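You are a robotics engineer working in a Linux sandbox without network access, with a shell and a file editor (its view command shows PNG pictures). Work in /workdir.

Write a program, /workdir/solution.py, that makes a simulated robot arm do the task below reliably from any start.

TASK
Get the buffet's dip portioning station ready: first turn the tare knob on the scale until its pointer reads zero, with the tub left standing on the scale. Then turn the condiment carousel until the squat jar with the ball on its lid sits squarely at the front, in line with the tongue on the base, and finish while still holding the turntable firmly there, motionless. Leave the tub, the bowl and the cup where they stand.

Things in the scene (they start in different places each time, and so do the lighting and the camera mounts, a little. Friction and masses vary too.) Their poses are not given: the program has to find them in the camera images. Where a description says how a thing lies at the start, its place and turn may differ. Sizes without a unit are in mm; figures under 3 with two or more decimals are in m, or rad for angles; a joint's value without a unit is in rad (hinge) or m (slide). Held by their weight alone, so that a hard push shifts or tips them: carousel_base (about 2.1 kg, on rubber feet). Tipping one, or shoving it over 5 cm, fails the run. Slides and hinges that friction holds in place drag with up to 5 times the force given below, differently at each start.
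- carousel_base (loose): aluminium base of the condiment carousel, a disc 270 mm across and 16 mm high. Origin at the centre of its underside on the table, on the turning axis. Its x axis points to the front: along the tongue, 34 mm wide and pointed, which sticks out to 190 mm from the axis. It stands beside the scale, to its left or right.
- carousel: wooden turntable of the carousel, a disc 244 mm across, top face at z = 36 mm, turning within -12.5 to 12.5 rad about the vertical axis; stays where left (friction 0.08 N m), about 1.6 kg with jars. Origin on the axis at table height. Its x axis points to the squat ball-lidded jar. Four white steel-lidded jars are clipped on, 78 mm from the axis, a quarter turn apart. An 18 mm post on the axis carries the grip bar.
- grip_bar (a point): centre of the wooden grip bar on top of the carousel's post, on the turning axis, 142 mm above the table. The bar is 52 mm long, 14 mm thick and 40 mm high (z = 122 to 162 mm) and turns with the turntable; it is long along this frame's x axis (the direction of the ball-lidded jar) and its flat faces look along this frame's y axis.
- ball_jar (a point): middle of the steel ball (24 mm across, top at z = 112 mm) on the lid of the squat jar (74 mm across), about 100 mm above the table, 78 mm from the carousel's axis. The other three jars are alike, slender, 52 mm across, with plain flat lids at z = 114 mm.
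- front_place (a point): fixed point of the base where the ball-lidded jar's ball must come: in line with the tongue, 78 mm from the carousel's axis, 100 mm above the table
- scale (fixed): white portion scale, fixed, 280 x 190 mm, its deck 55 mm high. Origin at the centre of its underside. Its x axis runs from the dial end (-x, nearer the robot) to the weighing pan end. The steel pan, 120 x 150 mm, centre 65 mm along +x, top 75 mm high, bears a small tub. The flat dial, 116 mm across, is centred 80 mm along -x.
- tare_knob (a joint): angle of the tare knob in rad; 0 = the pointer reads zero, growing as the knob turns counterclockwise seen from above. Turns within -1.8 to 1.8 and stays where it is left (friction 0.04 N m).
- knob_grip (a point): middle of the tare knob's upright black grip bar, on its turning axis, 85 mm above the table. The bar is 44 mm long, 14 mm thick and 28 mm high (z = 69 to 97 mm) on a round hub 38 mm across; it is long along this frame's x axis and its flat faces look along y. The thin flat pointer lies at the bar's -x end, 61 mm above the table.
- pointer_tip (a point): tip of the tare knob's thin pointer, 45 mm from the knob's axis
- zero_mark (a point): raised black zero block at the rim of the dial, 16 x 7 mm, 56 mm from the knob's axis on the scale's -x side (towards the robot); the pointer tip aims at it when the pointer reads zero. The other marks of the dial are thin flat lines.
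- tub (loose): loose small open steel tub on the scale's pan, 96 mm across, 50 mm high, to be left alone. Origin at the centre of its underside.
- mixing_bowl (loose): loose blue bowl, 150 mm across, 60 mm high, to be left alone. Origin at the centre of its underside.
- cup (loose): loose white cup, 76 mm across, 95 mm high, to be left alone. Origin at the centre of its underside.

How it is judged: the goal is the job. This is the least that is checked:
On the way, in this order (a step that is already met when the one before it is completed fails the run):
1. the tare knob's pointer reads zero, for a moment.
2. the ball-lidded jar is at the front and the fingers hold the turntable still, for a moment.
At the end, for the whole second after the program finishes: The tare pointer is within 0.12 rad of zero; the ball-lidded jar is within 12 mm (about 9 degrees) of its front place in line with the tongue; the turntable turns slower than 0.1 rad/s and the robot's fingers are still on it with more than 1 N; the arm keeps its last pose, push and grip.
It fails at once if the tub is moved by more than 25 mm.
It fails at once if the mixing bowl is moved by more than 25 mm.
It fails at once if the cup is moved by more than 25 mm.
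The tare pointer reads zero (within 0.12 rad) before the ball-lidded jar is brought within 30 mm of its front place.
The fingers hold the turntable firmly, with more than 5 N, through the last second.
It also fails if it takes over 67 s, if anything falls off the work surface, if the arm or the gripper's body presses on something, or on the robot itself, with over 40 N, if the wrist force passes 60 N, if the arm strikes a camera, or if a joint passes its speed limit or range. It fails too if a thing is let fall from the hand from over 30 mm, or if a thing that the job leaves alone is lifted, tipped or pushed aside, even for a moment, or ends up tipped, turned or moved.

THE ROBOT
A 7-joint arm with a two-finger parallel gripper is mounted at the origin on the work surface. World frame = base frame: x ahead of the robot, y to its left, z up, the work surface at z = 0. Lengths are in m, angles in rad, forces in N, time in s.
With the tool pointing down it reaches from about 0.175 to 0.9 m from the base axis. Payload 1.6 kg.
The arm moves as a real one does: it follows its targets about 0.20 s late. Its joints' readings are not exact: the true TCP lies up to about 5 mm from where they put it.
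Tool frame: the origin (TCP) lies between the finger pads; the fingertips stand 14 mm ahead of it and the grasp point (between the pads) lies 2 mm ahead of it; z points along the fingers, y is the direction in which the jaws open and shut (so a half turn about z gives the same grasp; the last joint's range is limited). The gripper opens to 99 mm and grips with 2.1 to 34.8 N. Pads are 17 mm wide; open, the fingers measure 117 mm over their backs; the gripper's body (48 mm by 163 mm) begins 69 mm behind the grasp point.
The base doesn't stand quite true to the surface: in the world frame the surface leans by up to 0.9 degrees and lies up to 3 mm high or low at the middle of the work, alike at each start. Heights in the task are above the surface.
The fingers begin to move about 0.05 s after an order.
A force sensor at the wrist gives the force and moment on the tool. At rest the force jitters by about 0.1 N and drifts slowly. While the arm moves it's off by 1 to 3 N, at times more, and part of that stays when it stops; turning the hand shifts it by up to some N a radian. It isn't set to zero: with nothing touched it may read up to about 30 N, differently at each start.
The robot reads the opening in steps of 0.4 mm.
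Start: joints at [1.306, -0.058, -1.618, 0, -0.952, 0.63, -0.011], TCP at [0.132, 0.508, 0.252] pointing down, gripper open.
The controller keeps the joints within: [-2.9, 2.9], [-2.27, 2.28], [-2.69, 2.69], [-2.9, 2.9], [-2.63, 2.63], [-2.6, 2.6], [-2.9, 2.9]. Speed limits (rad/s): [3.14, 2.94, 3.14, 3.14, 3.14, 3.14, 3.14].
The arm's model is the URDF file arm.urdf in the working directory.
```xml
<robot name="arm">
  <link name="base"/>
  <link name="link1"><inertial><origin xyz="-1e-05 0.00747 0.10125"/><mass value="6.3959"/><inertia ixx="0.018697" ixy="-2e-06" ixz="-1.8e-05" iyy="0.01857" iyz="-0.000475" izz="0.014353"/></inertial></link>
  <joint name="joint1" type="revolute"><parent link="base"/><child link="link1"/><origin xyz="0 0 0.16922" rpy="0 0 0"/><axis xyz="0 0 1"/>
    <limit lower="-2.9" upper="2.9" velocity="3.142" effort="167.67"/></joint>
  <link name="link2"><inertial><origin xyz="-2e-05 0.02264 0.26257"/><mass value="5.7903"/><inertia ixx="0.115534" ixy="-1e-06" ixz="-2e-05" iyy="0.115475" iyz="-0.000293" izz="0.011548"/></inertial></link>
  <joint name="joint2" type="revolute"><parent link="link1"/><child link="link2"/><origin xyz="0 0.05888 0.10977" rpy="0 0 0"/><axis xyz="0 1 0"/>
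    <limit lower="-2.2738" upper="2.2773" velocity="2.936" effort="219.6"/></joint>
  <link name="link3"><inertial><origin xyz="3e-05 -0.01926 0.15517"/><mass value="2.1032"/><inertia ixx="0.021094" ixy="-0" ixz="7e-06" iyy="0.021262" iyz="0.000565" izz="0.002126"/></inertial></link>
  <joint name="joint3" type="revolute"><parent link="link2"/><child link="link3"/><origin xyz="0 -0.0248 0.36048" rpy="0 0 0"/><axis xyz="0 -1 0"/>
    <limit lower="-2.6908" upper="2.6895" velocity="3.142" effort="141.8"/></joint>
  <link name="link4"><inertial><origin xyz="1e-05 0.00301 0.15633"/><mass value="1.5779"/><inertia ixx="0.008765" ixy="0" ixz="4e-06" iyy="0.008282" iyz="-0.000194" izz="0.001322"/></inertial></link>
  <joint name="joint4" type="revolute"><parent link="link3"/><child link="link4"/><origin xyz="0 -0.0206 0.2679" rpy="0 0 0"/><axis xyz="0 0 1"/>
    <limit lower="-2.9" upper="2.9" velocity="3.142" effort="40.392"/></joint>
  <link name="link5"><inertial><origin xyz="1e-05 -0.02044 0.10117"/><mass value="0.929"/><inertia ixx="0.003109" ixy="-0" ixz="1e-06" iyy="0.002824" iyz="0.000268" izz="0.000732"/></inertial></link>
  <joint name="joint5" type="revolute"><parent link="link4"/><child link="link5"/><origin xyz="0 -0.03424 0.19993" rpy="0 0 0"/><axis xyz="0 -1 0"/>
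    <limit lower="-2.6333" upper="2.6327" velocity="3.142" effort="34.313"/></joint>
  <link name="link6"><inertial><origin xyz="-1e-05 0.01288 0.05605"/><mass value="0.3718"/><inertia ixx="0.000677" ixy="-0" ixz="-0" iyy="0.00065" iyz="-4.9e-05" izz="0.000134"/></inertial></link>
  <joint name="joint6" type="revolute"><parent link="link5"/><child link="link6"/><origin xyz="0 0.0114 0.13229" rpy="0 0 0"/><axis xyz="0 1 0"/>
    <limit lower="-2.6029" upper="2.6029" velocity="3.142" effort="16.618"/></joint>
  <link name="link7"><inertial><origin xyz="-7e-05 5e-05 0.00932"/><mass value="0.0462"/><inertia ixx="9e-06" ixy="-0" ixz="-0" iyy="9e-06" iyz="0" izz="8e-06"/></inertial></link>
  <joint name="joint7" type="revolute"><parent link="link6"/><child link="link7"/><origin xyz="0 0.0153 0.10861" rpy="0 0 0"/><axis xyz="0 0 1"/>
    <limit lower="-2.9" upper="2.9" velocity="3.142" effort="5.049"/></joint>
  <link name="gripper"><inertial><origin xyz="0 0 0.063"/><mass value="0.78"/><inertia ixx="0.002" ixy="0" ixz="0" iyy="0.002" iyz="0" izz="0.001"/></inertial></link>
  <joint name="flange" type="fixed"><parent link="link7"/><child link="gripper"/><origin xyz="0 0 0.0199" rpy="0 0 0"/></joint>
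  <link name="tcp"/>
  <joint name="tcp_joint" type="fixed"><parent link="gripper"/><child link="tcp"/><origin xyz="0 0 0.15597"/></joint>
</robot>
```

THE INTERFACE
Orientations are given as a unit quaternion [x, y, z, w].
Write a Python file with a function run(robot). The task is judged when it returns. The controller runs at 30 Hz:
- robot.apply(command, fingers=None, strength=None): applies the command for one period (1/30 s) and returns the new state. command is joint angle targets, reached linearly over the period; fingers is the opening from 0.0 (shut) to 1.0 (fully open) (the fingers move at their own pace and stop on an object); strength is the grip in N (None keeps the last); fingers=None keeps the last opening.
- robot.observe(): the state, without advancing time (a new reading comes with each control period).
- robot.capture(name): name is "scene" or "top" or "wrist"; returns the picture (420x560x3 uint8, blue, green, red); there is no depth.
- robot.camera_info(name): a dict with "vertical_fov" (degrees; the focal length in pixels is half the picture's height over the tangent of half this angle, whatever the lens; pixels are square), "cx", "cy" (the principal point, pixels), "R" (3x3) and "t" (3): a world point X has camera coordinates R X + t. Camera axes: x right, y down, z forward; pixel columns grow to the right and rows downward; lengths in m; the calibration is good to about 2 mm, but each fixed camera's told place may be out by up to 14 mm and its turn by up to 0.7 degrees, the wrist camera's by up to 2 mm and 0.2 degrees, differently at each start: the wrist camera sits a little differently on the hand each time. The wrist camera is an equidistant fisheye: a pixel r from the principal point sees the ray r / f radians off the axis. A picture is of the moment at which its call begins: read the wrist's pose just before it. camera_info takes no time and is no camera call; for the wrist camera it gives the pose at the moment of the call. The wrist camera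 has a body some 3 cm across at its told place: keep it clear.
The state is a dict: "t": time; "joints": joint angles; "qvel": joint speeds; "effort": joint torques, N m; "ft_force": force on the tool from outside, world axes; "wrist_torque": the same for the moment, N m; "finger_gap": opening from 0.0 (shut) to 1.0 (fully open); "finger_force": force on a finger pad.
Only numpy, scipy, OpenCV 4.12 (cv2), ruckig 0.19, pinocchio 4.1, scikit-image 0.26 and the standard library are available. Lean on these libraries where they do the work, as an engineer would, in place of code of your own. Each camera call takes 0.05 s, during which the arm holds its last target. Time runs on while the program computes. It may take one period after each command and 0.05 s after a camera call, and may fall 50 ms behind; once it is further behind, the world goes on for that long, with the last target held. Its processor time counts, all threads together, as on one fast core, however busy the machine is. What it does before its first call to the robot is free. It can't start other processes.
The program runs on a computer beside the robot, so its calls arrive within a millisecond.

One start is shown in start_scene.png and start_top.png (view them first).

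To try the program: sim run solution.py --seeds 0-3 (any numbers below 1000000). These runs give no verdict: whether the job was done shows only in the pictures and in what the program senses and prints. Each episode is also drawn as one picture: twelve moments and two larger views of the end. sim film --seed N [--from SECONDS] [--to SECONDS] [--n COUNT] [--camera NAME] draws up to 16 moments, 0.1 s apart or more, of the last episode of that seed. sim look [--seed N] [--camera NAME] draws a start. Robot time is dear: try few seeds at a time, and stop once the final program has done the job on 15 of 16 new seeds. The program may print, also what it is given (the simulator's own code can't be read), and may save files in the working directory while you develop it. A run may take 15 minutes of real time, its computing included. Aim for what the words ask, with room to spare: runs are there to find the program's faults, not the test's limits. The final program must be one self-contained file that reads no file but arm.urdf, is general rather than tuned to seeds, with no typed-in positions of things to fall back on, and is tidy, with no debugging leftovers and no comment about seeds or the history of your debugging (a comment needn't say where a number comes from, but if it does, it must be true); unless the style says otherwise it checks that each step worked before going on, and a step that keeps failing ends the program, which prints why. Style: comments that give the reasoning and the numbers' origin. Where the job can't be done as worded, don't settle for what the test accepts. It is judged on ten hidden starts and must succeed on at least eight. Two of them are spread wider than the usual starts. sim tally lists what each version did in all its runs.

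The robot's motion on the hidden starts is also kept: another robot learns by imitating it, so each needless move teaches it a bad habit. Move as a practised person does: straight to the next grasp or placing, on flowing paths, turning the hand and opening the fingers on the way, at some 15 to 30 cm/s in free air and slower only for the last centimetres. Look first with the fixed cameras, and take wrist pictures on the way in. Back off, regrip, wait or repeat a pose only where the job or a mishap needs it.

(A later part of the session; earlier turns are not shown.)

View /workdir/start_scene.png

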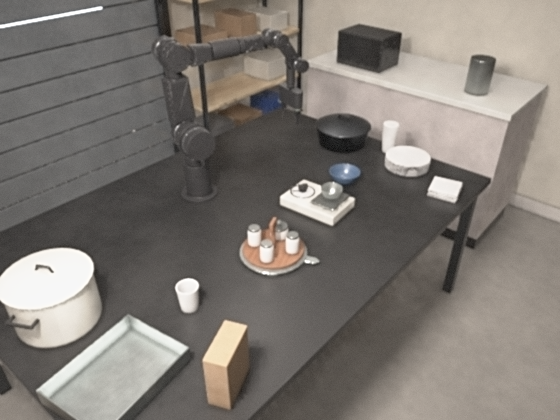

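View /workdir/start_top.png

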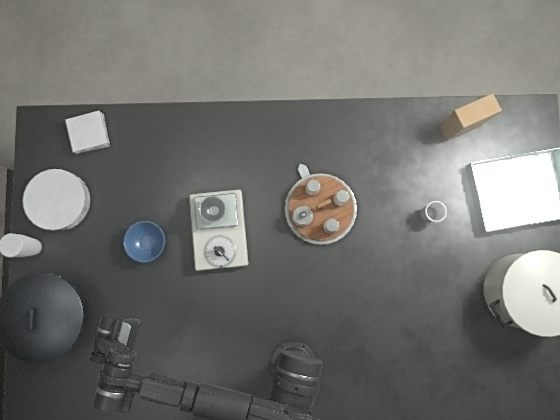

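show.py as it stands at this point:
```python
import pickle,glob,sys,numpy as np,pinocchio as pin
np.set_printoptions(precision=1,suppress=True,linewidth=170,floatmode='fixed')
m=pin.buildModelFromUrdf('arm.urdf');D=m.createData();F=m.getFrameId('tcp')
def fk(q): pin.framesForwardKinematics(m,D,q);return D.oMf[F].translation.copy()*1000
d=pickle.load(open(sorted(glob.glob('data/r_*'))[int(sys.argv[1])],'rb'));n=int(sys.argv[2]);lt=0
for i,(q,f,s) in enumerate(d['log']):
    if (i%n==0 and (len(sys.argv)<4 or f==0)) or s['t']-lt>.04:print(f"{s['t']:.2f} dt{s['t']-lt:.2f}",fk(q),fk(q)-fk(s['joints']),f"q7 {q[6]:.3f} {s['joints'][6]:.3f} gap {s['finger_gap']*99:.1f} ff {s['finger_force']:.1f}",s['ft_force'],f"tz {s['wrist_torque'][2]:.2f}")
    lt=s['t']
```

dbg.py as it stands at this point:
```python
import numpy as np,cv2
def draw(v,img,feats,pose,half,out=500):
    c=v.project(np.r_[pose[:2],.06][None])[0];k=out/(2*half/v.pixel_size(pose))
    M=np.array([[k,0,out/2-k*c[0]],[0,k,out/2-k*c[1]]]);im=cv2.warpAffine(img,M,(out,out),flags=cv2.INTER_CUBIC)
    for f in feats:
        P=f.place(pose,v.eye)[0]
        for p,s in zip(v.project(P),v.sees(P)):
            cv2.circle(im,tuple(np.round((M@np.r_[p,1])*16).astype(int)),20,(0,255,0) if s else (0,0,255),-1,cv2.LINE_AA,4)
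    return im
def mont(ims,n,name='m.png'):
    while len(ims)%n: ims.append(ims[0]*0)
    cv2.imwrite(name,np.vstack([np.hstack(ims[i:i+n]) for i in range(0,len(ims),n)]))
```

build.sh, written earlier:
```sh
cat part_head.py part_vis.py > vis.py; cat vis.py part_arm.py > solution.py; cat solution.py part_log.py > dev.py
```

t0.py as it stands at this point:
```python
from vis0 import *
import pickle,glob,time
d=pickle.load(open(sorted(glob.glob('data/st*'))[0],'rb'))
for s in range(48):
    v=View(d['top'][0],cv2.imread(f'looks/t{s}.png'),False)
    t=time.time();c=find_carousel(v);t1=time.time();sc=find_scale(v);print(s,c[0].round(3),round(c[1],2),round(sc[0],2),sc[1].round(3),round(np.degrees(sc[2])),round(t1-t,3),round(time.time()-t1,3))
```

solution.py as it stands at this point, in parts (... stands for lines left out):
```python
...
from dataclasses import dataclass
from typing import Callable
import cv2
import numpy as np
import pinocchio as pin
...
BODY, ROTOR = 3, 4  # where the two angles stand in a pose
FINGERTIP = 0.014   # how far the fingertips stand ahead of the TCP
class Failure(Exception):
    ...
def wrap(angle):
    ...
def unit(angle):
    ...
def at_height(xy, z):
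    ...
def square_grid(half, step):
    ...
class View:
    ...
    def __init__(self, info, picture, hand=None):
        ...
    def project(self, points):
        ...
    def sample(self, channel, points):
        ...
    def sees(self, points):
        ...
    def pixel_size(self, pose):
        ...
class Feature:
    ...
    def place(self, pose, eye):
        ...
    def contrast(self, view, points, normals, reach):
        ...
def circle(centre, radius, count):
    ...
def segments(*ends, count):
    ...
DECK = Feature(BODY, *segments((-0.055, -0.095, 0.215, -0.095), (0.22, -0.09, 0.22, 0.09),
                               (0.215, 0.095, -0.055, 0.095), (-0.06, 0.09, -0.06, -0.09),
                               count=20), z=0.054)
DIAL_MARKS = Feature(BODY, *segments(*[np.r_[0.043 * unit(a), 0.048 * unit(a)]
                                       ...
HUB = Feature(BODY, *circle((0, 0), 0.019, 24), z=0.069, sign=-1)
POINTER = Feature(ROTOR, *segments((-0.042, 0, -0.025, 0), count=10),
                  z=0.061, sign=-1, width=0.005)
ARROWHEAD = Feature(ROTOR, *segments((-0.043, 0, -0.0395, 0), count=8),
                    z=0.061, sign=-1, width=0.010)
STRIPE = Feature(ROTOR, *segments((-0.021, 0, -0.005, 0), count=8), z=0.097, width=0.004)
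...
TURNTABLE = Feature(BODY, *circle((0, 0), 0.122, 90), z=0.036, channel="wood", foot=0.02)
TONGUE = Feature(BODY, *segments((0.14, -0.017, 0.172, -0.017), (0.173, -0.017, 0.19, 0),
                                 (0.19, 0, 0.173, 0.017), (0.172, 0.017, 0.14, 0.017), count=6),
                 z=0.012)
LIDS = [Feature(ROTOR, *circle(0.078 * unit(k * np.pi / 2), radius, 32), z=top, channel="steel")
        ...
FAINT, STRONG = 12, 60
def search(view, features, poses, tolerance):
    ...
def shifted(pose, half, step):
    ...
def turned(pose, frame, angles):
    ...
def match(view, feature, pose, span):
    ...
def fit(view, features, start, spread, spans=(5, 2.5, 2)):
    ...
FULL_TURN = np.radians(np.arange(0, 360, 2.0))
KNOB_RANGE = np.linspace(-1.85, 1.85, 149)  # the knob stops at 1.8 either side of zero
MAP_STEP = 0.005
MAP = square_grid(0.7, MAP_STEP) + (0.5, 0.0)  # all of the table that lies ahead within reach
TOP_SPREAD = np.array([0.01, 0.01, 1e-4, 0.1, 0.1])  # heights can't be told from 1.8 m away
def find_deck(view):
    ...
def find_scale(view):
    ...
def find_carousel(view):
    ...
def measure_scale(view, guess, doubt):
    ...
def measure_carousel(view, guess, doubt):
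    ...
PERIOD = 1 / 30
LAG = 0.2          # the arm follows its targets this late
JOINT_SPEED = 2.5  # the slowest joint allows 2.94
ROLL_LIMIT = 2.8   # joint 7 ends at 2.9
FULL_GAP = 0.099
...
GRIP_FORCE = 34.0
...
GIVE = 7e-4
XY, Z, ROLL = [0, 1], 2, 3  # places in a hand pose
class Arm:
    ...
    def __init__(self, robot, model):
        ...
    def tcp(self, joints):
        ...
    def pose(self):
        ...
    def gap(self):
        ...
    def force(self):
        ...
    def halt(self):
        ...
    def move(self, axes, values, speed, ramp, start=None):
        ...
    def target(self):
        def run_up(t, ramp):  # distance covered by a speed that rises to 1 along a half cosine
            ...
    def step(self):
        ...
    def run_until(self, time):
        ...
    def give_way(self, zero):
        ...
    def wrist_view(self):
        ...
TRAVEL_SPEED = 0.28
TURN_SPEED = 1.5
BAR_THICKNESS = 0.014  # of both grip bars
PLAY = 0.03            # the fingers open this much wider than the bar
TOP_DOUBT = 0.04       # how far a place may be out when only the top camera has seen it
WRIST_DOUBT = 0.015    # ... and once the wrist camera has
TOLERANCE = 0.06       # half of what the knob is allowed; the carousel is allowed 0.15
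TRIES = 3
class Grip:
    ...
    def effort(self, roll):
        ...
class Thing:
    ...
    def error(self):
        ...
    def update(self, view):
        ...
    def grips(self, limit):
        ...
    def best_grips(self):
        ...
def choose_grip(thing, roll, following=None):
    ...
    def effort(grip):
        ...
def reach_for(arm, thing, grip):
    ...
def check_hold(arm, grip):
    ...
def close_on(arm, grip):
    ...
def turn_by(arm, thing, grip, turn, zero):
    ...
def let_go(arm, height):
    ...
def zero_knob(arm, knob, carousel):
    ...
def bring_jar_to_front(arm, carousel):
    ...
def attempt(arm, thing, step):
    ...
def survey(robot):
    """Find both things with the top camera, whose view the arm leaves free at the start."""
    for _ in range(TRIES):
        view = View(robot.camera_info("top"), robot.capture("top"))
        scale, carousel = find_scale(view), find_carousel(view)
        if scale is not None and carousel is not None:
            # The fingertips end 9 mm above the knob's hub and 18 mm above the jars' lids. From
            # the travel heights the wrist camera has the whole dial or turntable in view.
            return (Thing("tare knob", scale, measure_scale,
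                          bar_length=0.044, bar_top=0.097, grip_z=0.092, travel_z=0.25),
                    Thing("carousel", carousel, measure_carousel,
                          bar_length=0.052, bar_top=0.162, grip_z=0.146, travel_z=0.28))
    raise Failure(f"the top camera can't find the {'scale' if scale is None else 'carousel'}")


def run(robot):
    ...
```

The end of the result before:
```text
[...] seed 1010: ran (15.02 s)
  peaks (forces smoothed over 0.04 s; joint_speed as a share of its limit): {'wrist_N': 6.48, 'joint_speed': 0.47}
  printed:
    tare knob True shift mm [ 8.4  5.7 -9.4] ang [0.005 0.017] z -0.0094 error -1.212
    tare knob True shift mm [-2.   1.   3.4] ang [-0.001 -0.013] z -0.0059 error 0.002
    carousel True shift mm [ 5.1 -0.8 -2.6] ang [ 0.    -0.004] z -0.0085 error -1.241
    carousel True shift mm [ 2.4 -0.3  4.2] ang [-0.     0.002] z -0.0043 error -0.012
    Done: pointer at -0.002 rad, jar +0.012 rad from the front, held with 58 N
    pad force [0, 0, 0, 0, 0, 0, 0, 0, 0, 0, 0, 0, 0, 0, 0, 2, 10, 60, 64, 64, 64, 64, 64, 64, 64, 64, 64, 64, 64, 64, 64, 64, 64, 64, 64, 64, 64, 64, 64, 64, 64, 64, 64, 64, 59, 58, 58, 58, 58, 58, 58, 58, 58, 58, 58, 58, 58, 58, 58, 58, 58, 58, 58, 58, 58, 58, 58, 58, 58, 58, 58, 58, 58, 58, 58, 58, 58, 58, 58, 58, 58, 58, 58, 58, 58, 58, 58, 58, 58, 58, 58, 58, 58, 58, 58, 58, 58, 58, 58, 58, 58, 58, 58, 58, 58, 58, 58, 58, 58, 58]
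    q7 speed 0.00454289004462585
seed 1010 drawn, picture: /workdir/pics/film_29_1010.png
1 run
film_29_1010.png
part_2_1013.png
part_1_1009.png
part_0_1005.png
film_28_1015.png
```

```bash
cd /workdir; python3 show.py -1 2 | tail -56 | head -34; python3 - <<'E'
import cv2,numpy as np,pickle,glob
a=[cv2.imread(f'pics/{n}.png') for n in('part_0_1005','part_1_1009','part_2_1013')];print(a[0].shape)
d=pickle.load(open(sorted(glob.glob('data/r_*'))[-1],'rb'))
o=[]
for s in (1005,1009,1013):
    im=cv2.imread(glob.glob(f'pics/film_*_{s}.png')[0]);o.append(cv2.resize(im[450+55:450+165,900+100:900+230],(600,508),interpolation=cv2.INTER_CUBIC))
cv2.imwrite('m.png',np.vstack(a));cv2.imwrite('m1.png',np.hstack(o+[cv2.resize(d['pics'][-1][3][200:330,230:360],(508,508),interpolation=cv2.INTER_CUBIC)]))
E
```

View /workdir/m.png

View /workdir/m1.png

```text
9.97 dt0.03 [ 557.3 -127.6  139.0] [ 0.0 -0.0 -7.5] q7 1.465 1.465 gap 44.0 ff 0.0 [-11.4   4.7   6.2] tz 0.01
10.03 dt0.03 [ 557.3 -127.6  137.9] [ 0.1 -0.0 -5.6] q7 1.465 1.465 gap 44.0 ff 0.0 [-10.8   4.8   6.3] tz 0.00
10.10 dt0.03 [ 557.3 -127.6  137.5] [ 0.2 -0.1 -3.5] q7 1.465 1.465 gap 44.0 ff 0.0 [-10.4   4.3   5.7] tz 0.00
10.17 dt0.03 [ 557.3 -127.6  137.5] [ 0.2 -0.1 -1.8] q7 1.465 1.465 gap 44.0 ff 0.0 [-10.1   4.7   5.6] tz 0.00
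10.23 dt0.03 [ 557.3 -127.6  137.5] [ 0.2 -0.0 -0.9] q7 1.465 1.465 gap 43.2 ff 0.0 [-10.6   3.9   6.2] tz 0.00
10.30 dt0.03 [ 557.3 -127.6  137.5] [ 0.0 -0.0 -0.5] q7 1.465 1.465 gap 38.9 ff 0.0 [-10.7   4.0   5.9] tz 0.00
10.37 dt0.03 [ 557.3 -127.6  137.5] [-0.1  0.0 -0.4] q7 1.465 1.465 gap 33.4 ff 0.0 [-10.5   4.2   5.9] tz -0.00
10.43 dt0.03 [ 557.3 -127.6  137.5] [-0.1  0.0 -0.4] q7 1.465 1.465 gap 27.5 ff 0.0 [-10.8   4.3   5.9] tz -0.00
10.50 dt0.03 [ 557.3 -127.6  137.5] [-0.1  0.0 -0.3] q7 1.465 1.465 gap 21.2 ff 0.0 [-10.5   4.3   5.8] tz 0.00
10.57 dt0.03 [ 557.3 -127.6  137.5] [-0.8  0.2 -0.4] q7 1.465 1.465 gap 15.3 ff 9.6 [-12.4   4.8  12.4] tz -0.00
10.63 dt0.03 [ 557.4 -127.6  137.6] [-1.2  0.3 -0.5] q7 1.465 1.465 gap 13.7 ff 64.2 [-8.1  5.4  9.6] tz 0.01
10.70 dt0.03 [ 557.4 -127.6  137.6] [-1.2  0.3 -0.4] q7 1.469 1.465 gap 13.7 ff 64.2 [-8.1  5.3  9.2] tz 0.02
10.77 dt0.03 [ 557.5 -127.6  137.7] [-1.1  0.3 -0.4] q7 1.486 1.465 gap 13.7 ff 64.2 [-7.5  5.2  9.0] tz 0.03
10.83 dt0.03 [ 557.5 -127.5  137.7] [-1.1  0.4 -0.3] q7 1.521 1.470 gap 13.7 ff 64.2 [-7.1  5.2  8.8] tz 0.13
10.90 dt0.03 [ 557.6 -127.5  137.8] [-1.0  0.4 -0.3] q7 1.576 1.483 gap 13.7 ff 64.2 [-6.0  4.7  8.8] tz 0.14
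10.97 dt0.03 [ 557.6 -127.5  137.8] [-1.0  0.4 -0.2] q7 1.651 1.508 gap 13.7 ff 64.2 [-5.7  5.1  8.9] tz 0.14
11.03 dt0.03 [ 557.8 -127.5  137.9] [-0.9  0.4 -0.1] q7 1.741 1.549 gap 13.7 ff 64.2 [-5.6  4.8  8.4] tz 0.16
11.10 dt0.03 [ 557.8 -127.5  138.0] [-0.8  0.4 -0.1] q7 1.840 1.608 gap 13.7 ff 64.2 [-5.5  4.4  8.4] tz 0.17
11.17 dt0.03 [ 558.0 -127.5  138.0] [-0.8  0.4 -0.0] q7 1.940 1.681 gap 13.7 ff 64.2 [-5.1  4.4  9.0] tz 0.17
11.23 dt0.03 [ 558.1 -127.5  138.1] [-0.7  0.5  0.0] q7 2.040 1.766 gap 13.7 ff 64.2 [-5.0  4.7  8.5] tz 0.18
11.30 dt0.03 [ 558.2 -127.5  138.1] [-0.7  0.5  0.1] q7 2.140 1.858 gap 13.7 ff 64.2 [-5.2  3.4  8.4] tz 0.19
11.37 dt0.03 [ 558.3 -127.5  138.2] [-0.6  0.5  0.1] q7 2.240 1.954 gap 13.7 ff 64.2 [-4.5  4.3  8.0] tz 0.21
11.43 dt0.03 [ 558.5 -127.5  138.2] [-0.5  0.6  0.2] q7 2.340 2.051 gap 13.7 ff 64.2 [-4.6  4.1  7.2] tz 0.22
11.50 dt0.03 [ 558.6 -127.5  138.3] [-0.4  0.6  0.2] q7 2.438 2.150 gap 13.7 ff 58.7 [-4.0  4.4  8.0] tz 0.24
11.57 dt0.03 [ 558.8 -127.5  138.3] [-0.2  0.6  0.3] q7 2.527 2.249 gap 13.7 ff 58.1 [-3.1  4.6  6.0] tz 0.24
11.63 dt0.03 [ 559.0 -127.5  138.3] [-0.1  0.7  0.2] q7 2.600 2.346 gap 13.7 ff 58.0 [-4.0  4.9  6.2] tz 0.24
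11.70 dt0.03 [ 559.2 -127.5  138.3] [0.1 0.8 0.2] q7 2.653 2.437 gap 13.7 ff 58.0 [-3.5  3.4  5.1] tz 0.24
11.77 dt0.03 [ 559.4 -127.5  138.3] [0.2 0.8 0.2] q7 2.686 2.518 gap 13.7 ff 58.0 [-2.8  4.8  6.5] tz 0.21
11.83 dt0.03 [ 559.5 -127.5  138.3] [0.4 0.9 0.3] q7 2.701 2.583 gap 13.7 ff 58.0 [-3.3  3.8  7.2] tz 0.22
11.90 dt0.03 [ 559.7 -127.5  138.3] [0.6 0.9 0.3] q7 2.705 2.632 gap 13.7 ff 58.0 [-3.1  4.3  7.9] tz 0.21
11.97 dt0.03 [ 559.9 -127.5  138.4] [0.8 0.9 0.3] q7 2.705 2.664 gap 13.7 ff 58.0 [-3.5  3.8  7.3] tz 0.23
12.03 dt0.03 [ 560.1 -127.5  138.4] [1.0 0.9 0.4] q7 2.705 2.683 gap 13.7 ff 58.0 [-3.6  3.7  7.4] tz 0.23
12.10 dt0.03 [ 560.3 -127.5  138.5] [1.1 0.9 0.4] q7 2.705 2.694 gap 13.7 ff 58.0 [-4.2  3.5  7.1] tz 0.24
12.22 dt0.08 [ 560.4 -127.5  138.5] [1.2 0.8 0.4] q7 2.705 2.702 gap 13.7 ff 57.9 [-5.7  2.8  7.2] tz 0.25
(450, 1200, 3)
```

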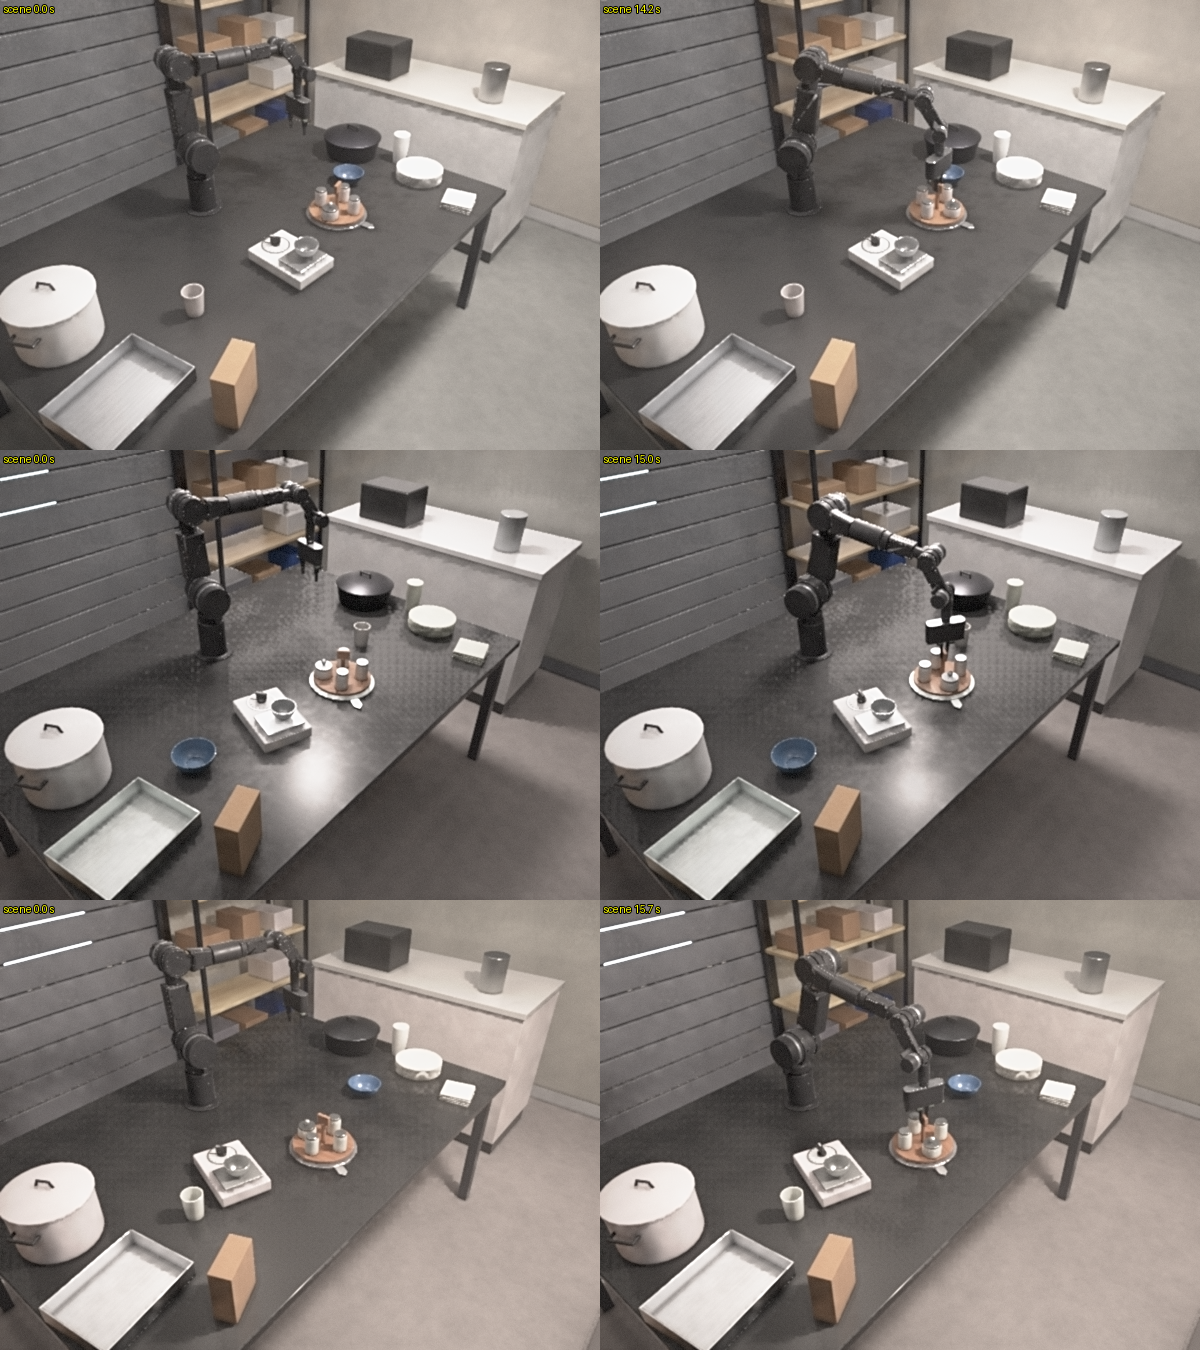

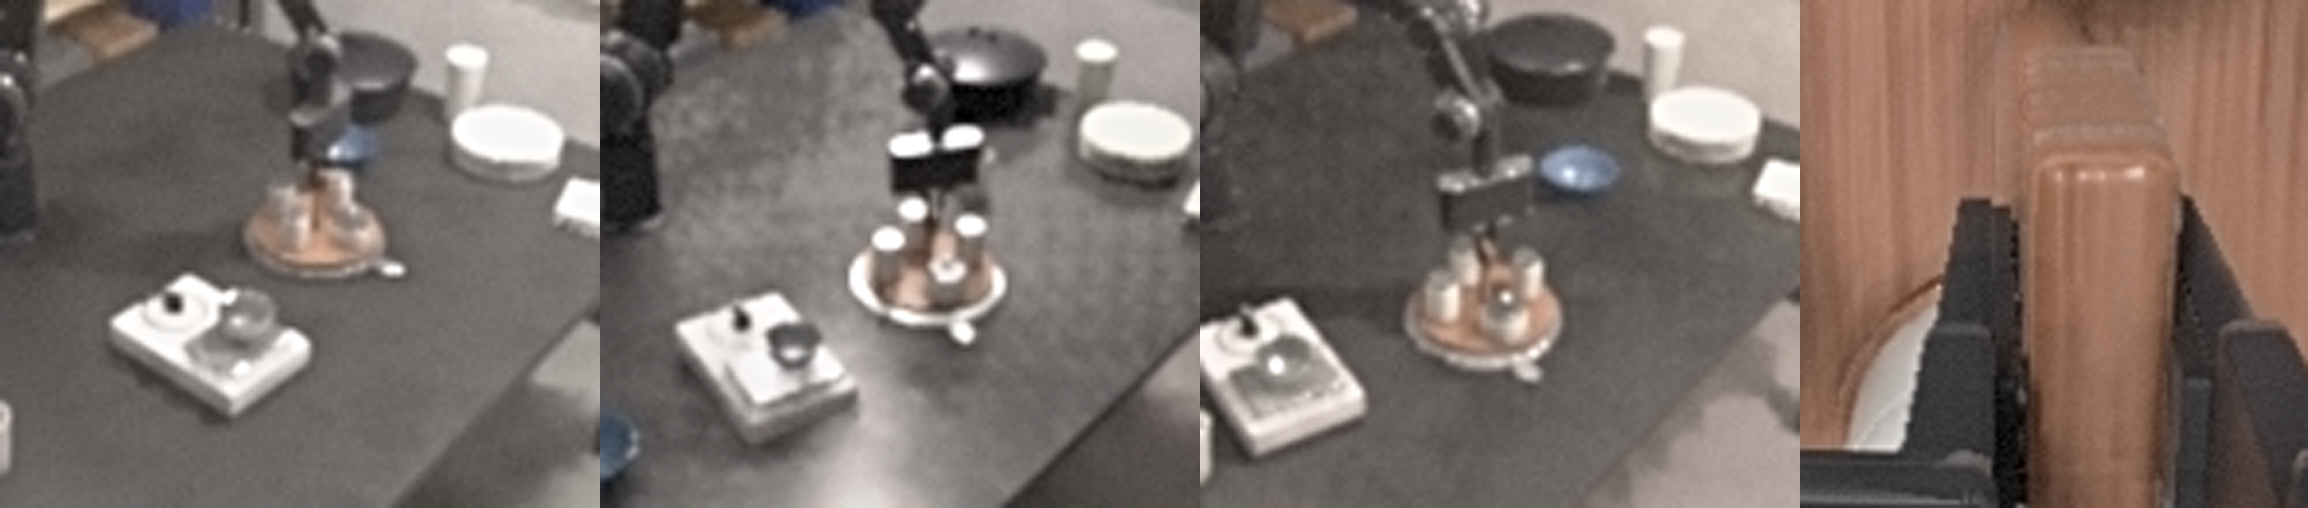

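```bash
cd /workdir; sed 's/grip_z=0.146/grip_z=0.151/' hold.py > hold2.py; sim run hold2.py --seeds 1010
```

```text
seed 1010: ran (14.92 s)
  peaks (forces smoothed over 0.04 s; joint_speed as a share of its limit): {'wrist_N': 6.48, 'joint_speed': 0.47}
  printed:
    tare knob True shift mm [ 8.4  5.7 -9.4] ang [0.005 0.017] z -0.0094 error -1.212
    tare knob True shift mm [-2.   1.   3.4] ang [-0.001 -0.013] z -0.0059 error 0.002
    carousel True shift mm [ 5.1 -0.8 -2.6] ang [ 0.    -0.004] z -0.0085 error -1.241
    carousel True shift mm [ 2.3 -0.3  4.2] ang [0.    0.001] z -0.0044 error -0.011
    Done: pointer at -0.002 rad, jar +0.011 rad from the front, held with 34 N
    pad force [0, 0, 0, 0, 0, 0, 0, 0, 0, 0, 0, 0, 0, 0, 0, 0, 3, 34, 34, 34, 34, 34, 34, 34, 34, 34, 34, 34, 34, 34, 34, 34, 34, 34, 34, 34, 34, 34, 34, 34, 34, 34, 34, 34, 34, 34, 34, 34, 34, 34, 34, 34, 34, 34, 34, 34, 34, 34, 34, 34, 34, 34, 34, 34, 34, 34, 34, 34, 34, 34, 34, 34, 34, 34, 34, 34, 34, 34, 34, 34, 34, 34, 34, 34, 34, 34, 34, 34, 34, 34, 34, 34, 34, 34, 34, 34, 34, 34, 34, 34, 34, 34, 34, 34, 34, 34, 34, 34, 34, 34]
    q7 speed 0.004941572496731773
seed 1010 drawn, picture: /workdir/pics/film_30_1010.png
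1 run
```

```bash
cd /workdir; python3 - <<'E'
s=open('part_arm.py').read()
a=s.index("            # The fingertips end 9 mm");b=s.index('            return (Thing("tare')
s=s[:a]+'''            # The fingertips end 11 mm above the knob's hub and 16 mm above the foot of the
            # carousel's bar, whose post is thicker than the bar; a height measured on the way
            # down may be some 4 mm too low. From the travel heights the wrist camera has the
            # whole dial or turntable in view.
'''+s[b:]
s=s.replace("grip_z=0.092","grip_z=0.094").replace("grip_z=0.146","grip_z=0.152")
open('part_arm.py','w').write(s)
E
sh build.sh; sim run solution.py --seeds 2000-2007 | grep -v drawn;  sim run solution.py --seeds 2008-2015 | grep -v drawn; python3 - <<'E'
import cv2,glob,numpy as np
for k in (0,1):
    ims=[]
    for s in range(2000+8*k,2008+8*k):
        im=cv2.imread(glob.glob(f'pics/film_*_{s}.png')[0]);w=cv2.resize(im[675:1025,130:470],(272,280));t=cv2.resize(im[790:970,740:1060],(498,280),interpolation=cv2.INTER_CUBIC);c=cv2.resize(im[450+65:450+175,900+115:900+215],(255,280),interpolation=cv2.INTER_CUBIC)
        ims.append(np.hstack([w,t,c]))
    cv2.imwrite(f'm{k}.png',np.vstack([np.hstack(ims[i:i+2]) for i in range(0,8,2)]))
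E
```

View /workdir/m0.png

View /workdir/m1.png

```text
seed 2000: ran (13.58 s)
  peaks (forces smoothed over 0.04 s; joint_speed as a share of its limit): {'wrist_N': 8.11, 'joint_speed': 0.47}
  printed:
    Done: pointer at +0.012 rad, jar -0.006 rad from the front, held with 34 N
seed 2001: ran (13.15 s)
  peaks (forces smoothed over 0.04 s; joint_speed as a share of its limit): {'wrist_N': 9.85, 'joint_speed': 0.48}
  printed:
    Done: pointer at +0.035 rad, jar -0.024 rad from the front, held with 34 N
seed 2002: ran (13.25 s)
  peaks (forces smoothed over 0.04 s; joint_speed as a share of its limit): {'wrist_N': 12.2, 'joint_speed': 0.47}
  printed:
    Done: pointer at +0.022 rad, jar -0.011 rad from the front, held with 34 N
seed 2003: ran (14.52 s)
  peaks (forces smoothed over 0.04 s; joint_speed as a share of its limit): {'wrist_N': 9.0, 'joint_speed': 0.48}
  printed:
    Done: pointer at +0.010 rad, jar -0.001 rad from the front, held with 34 N
seed 2004: ran (13.32 s, 0.07 s of it while the program computed)
  peaks (forces smoothed over 0.04 s; joint_speed as a share of its limit): {'wrist_N': 5.84, 'joint_speed': 0.47}
  printed:
    Done: pointer at +0.005 rad, jar +0.008 rad from the front, held with 34 N
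seed 2005: ran (15.68 s)
  peaks (forces smoothed over 0.04 s; joint_speed as a share of its limit): {'wrist_N': 14.79, 'joint_speed': 0.47}
  printed:
    Done: pointer at +0.009 rad, jar +0.014 rad from the front, held with 34 N
seed 2006: ran (14.65 s)
  peaks (forces smoothed over 0.04 s; joint_speed as a share of its limit): {'wrist_N': 8.29, 'joint_speed': 0.47}
  printed:
    Done: pointer at +0.022 rad, jar -0.017 rad from the front, held with 34 N
seed 2007: ran (13.9 s, 0.08 s of it while the program computed)
  peaks (forces smoothed over 0.04 s; joint_speed as a share of its limit): {'wrist_N': 7.85, 'joint_speed': 0.47}
  printed:
    Done: pointer at -0.001 rad, jar -0.016 rad from the front, held with 34 N
8 run
seed 2008: ran (23.2 s, 0.05 s of it while the program computed)
  peaks (forces smoothed over 0.04 s; joint_speed as a share of its limit): {'wrist_N': 6.27, 'joint_speed': 0.35}
  printed:
    carousel: the jars could not be made out after the turn; trying again
    carousel: the jars could not be made out after the turn; trying again
    Stopped: carousel: the jars could not be made out after the turn
seed 2009: ran (15.76 s, 0.07 s of it while the program computed)
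  peaks (forces smoothed over 0.04 s; joint_speed as a share of its limit): {'wrist_N': 10.34, 'joint_speed': 0.48}
  printed:
    Done: pointer at +0.007 rad, jar -0.020 rad from the front, held with 34 N
seed 2010: ran (15.42 s)
  peaks (forces smoothed over 0.04 s; joint_speed as a share of its limit): {'wrist_N': 7.24, 'joint_speed': 0.48}
  printed:
    Done: pointer at +0.017 rad, jar -0.002 rad from the front, held with 34 N
seed 2011: ran (14.42 s, 0.07 s of it while the program computed)
  peaks (forces smoothed over 0.04 s; joint_speed as a share of its limit): {'wrist_N': 6.05, 'joint_speed': 0.47}
  printed:
    Done: pointer at +0.000 rad, jar -0.005 rad from the front, held with 34 N
seed 2012: ran (15.85 s)
  peaks (forces smoothed over 0.04 s; joint_speed as a share of its limit): {'wrist_N': 9.05, 'joint_speed': 0.47}
  printed:
    Done: pointer at +0.023 rad, jar +0.023 rad from the front, held with 34 N
seed 2013: ran (14.13 s, 0.05 s of it while the program computed)
  peaks (forces smoothed over 0.04 s; joint_speed as a share of its limit): {'wrist_N': 6.68, 'joint_speed': 0.49}
  printed:
    Done: pointer at +0.005 rad, jar +0.017 rad from the front, held with 34 N
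seed 2014: ran (14.87 s, 0.06 s of it while the program computed)
  peaks (forces smoothed over 0.04 s; joint_speed as a share of its limit): {'wrist_N': 12.48, 'joint_speed': 0.47}
  printed:
    Done: pointer at +0.006 rad, jar +0.014 rad from the front, held with 34 N
seed 2015: ran (14.65 s)
  peaks (forces smoothed over 0.04 s; joint_speed as a share of its limit): {'wrist_N': 7.25, 'joint_speed': 0.48}
  printed:
    Done: pointer at -0.006 rad, jar +0.017 rad from the front, held with 34 N
8 run
```

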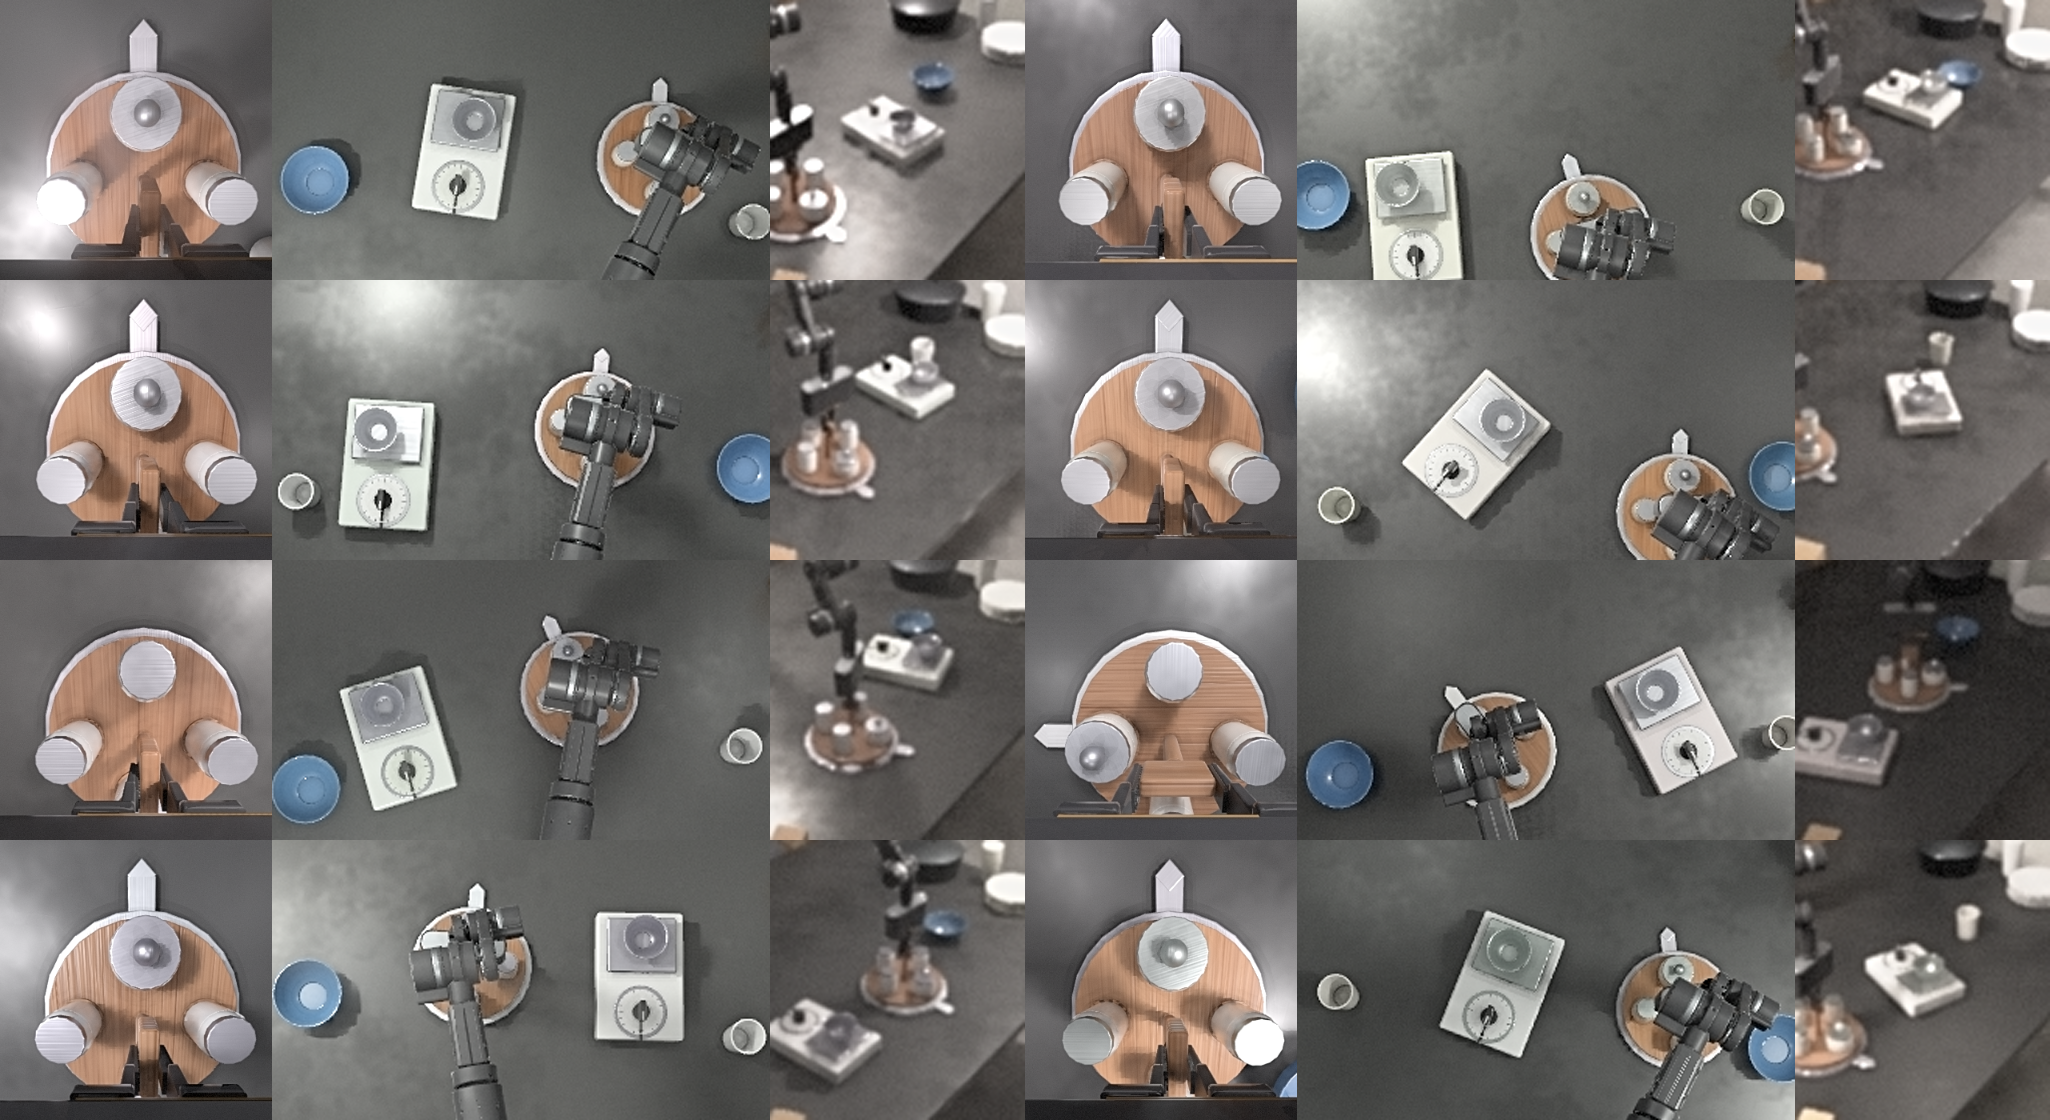

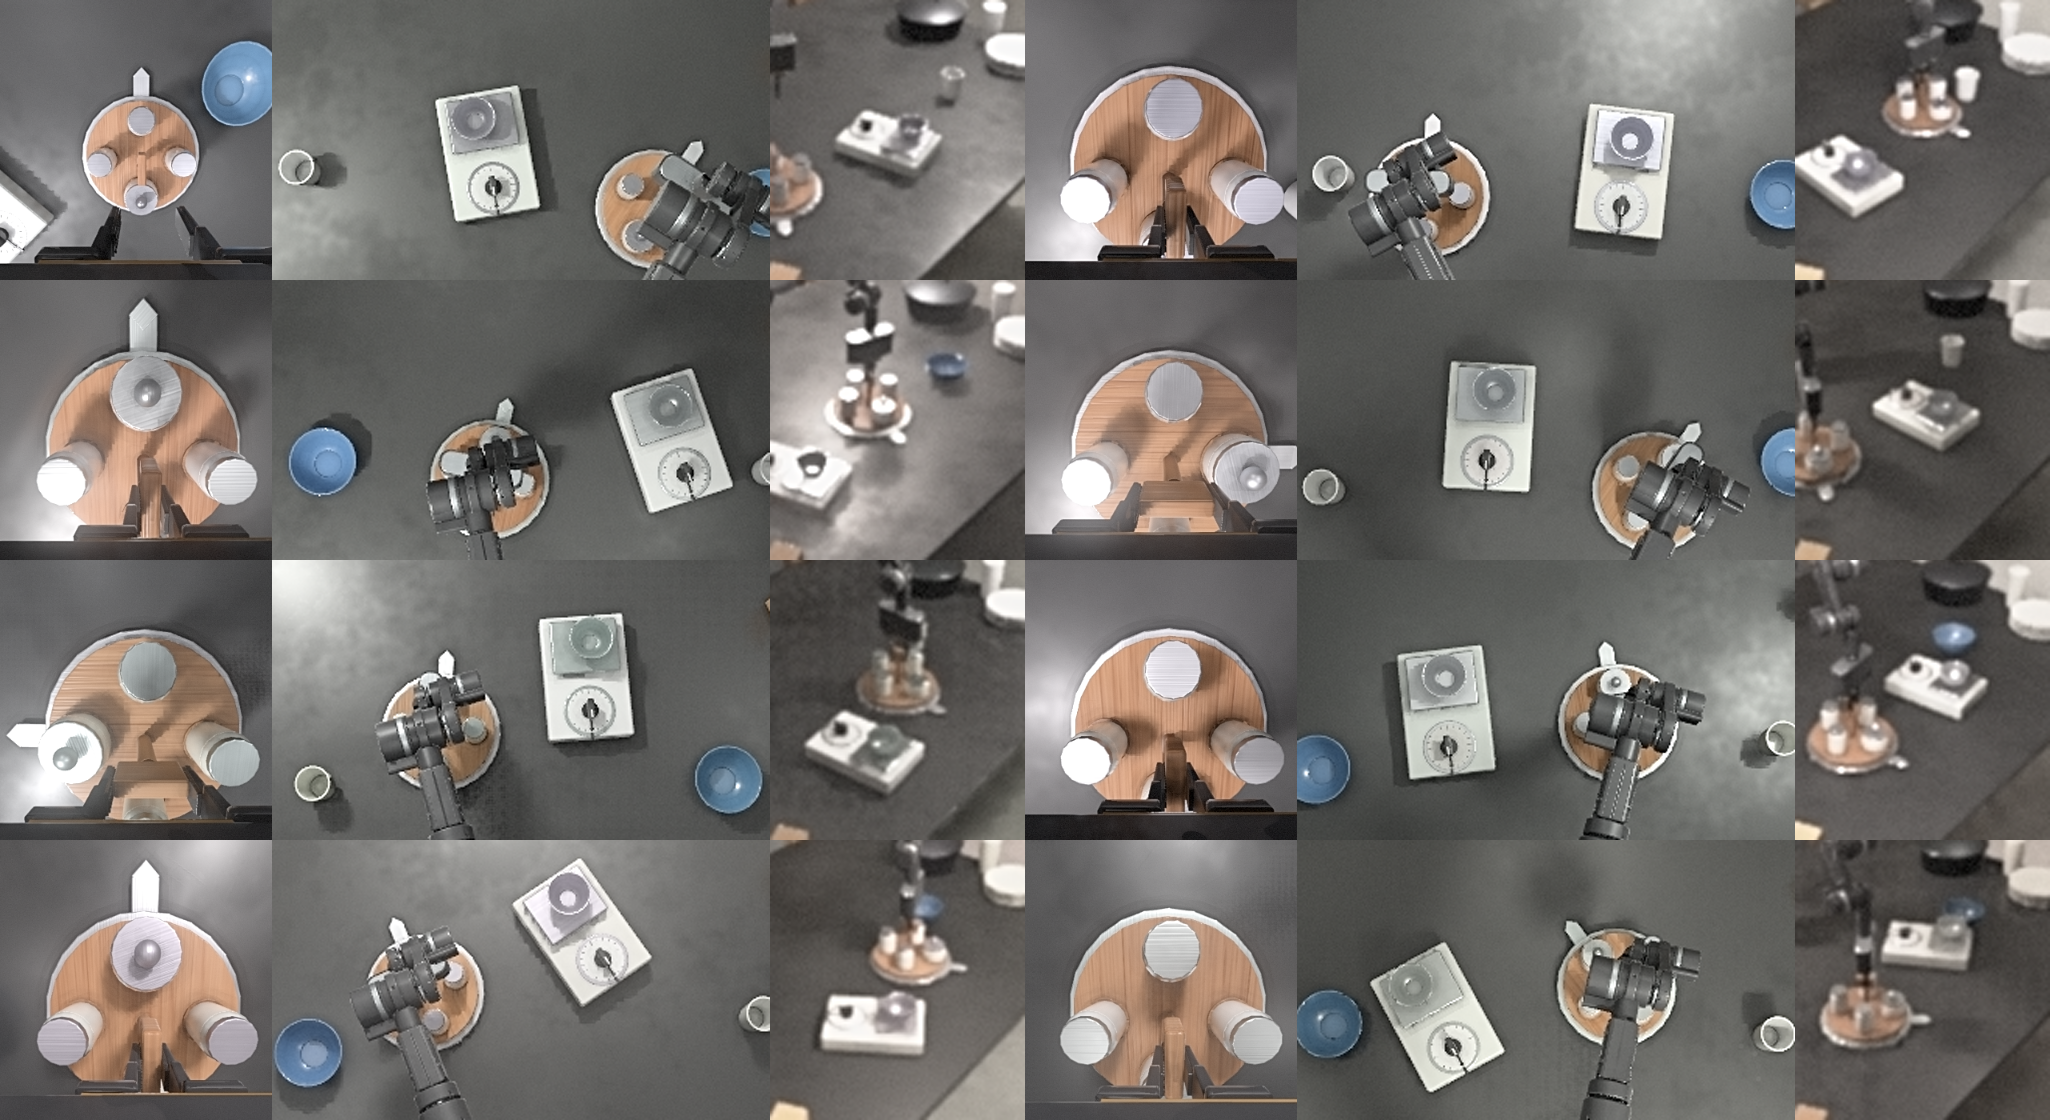

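```bash
cd /workdir; cp solution.py v15of16.py; for s in 2008 $(seq 300 599); do p=$(sim look --seed $s --camera top | sed 's/picture: //'); mv $p looks/t$s.png; done; cat > t8.py <<'E'
import pickle,glob
from solution import *
from dbg import *
d=pickle.load(open(sorted(glob.glob('data/st*'))[0],'rb'));R=[];A=[]
def sc(v,feats,P,reach):
    t=0
    for f in feats:
        p,n=f.place(P,v.eye);t=t+np.sum(np.clip(f.contrast(v,p,n,reach),-60,60)*v.sees(p),-1)
    return t
for s in [2008]+list(range(600)):
    img=cv2.imread(f'looks/t{s}.png');v=View(d['top'][0],img);b=find_carousel(v)
    if b is None:print('none',s);continue
    P=turned(b,ROTOR,b[ROTOR]+np.arange(4)*np.pi/2);x=sc(v,LIDS,P,v.pixel_size(b))
    # how un-wooden the ring is that only the squat jar covers
    ring=Feature(ROTOR,*circle((.078,0),.032,24),z=.07);w=v.sample('wood',ring.place(P,v.eye)[0]).mean(1)
    R.append((s,x[0]-x[1:].max(),w[1:].min()-w[0],b,img,v))
for r in R[:1]+sorted(R,key=lambda r:r[1])[:8]+sorted(R,key=lambda r:r[2])[:9]:
    print(r[0],round(r[1]),round(r[2],1));A.append(draw(r[5],r[4],LIDS,r[3],.16,320))
print(np.median([r[1] for r in R]),np.median([r[2] for r in R]));mont(A,6)
E
python3 t8.py
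```

View /workdir/m.png

```text
2008 690 -21.1
317 -204 -46.1
72 464 47.2
5 672 44.0
2008 690 -21.1
288 825 48.5
456 859 54.3
252 931 49.4
181 1040 47.0
317 -204 -46.1
2008 690 -21.1
122 2380 26.1
449 3145 26.3
434 2553 26.4
296 2780 31.1
528 2592 33.6
71 2913 33.6
160 2461 34.2
2373.795 52.063072
```

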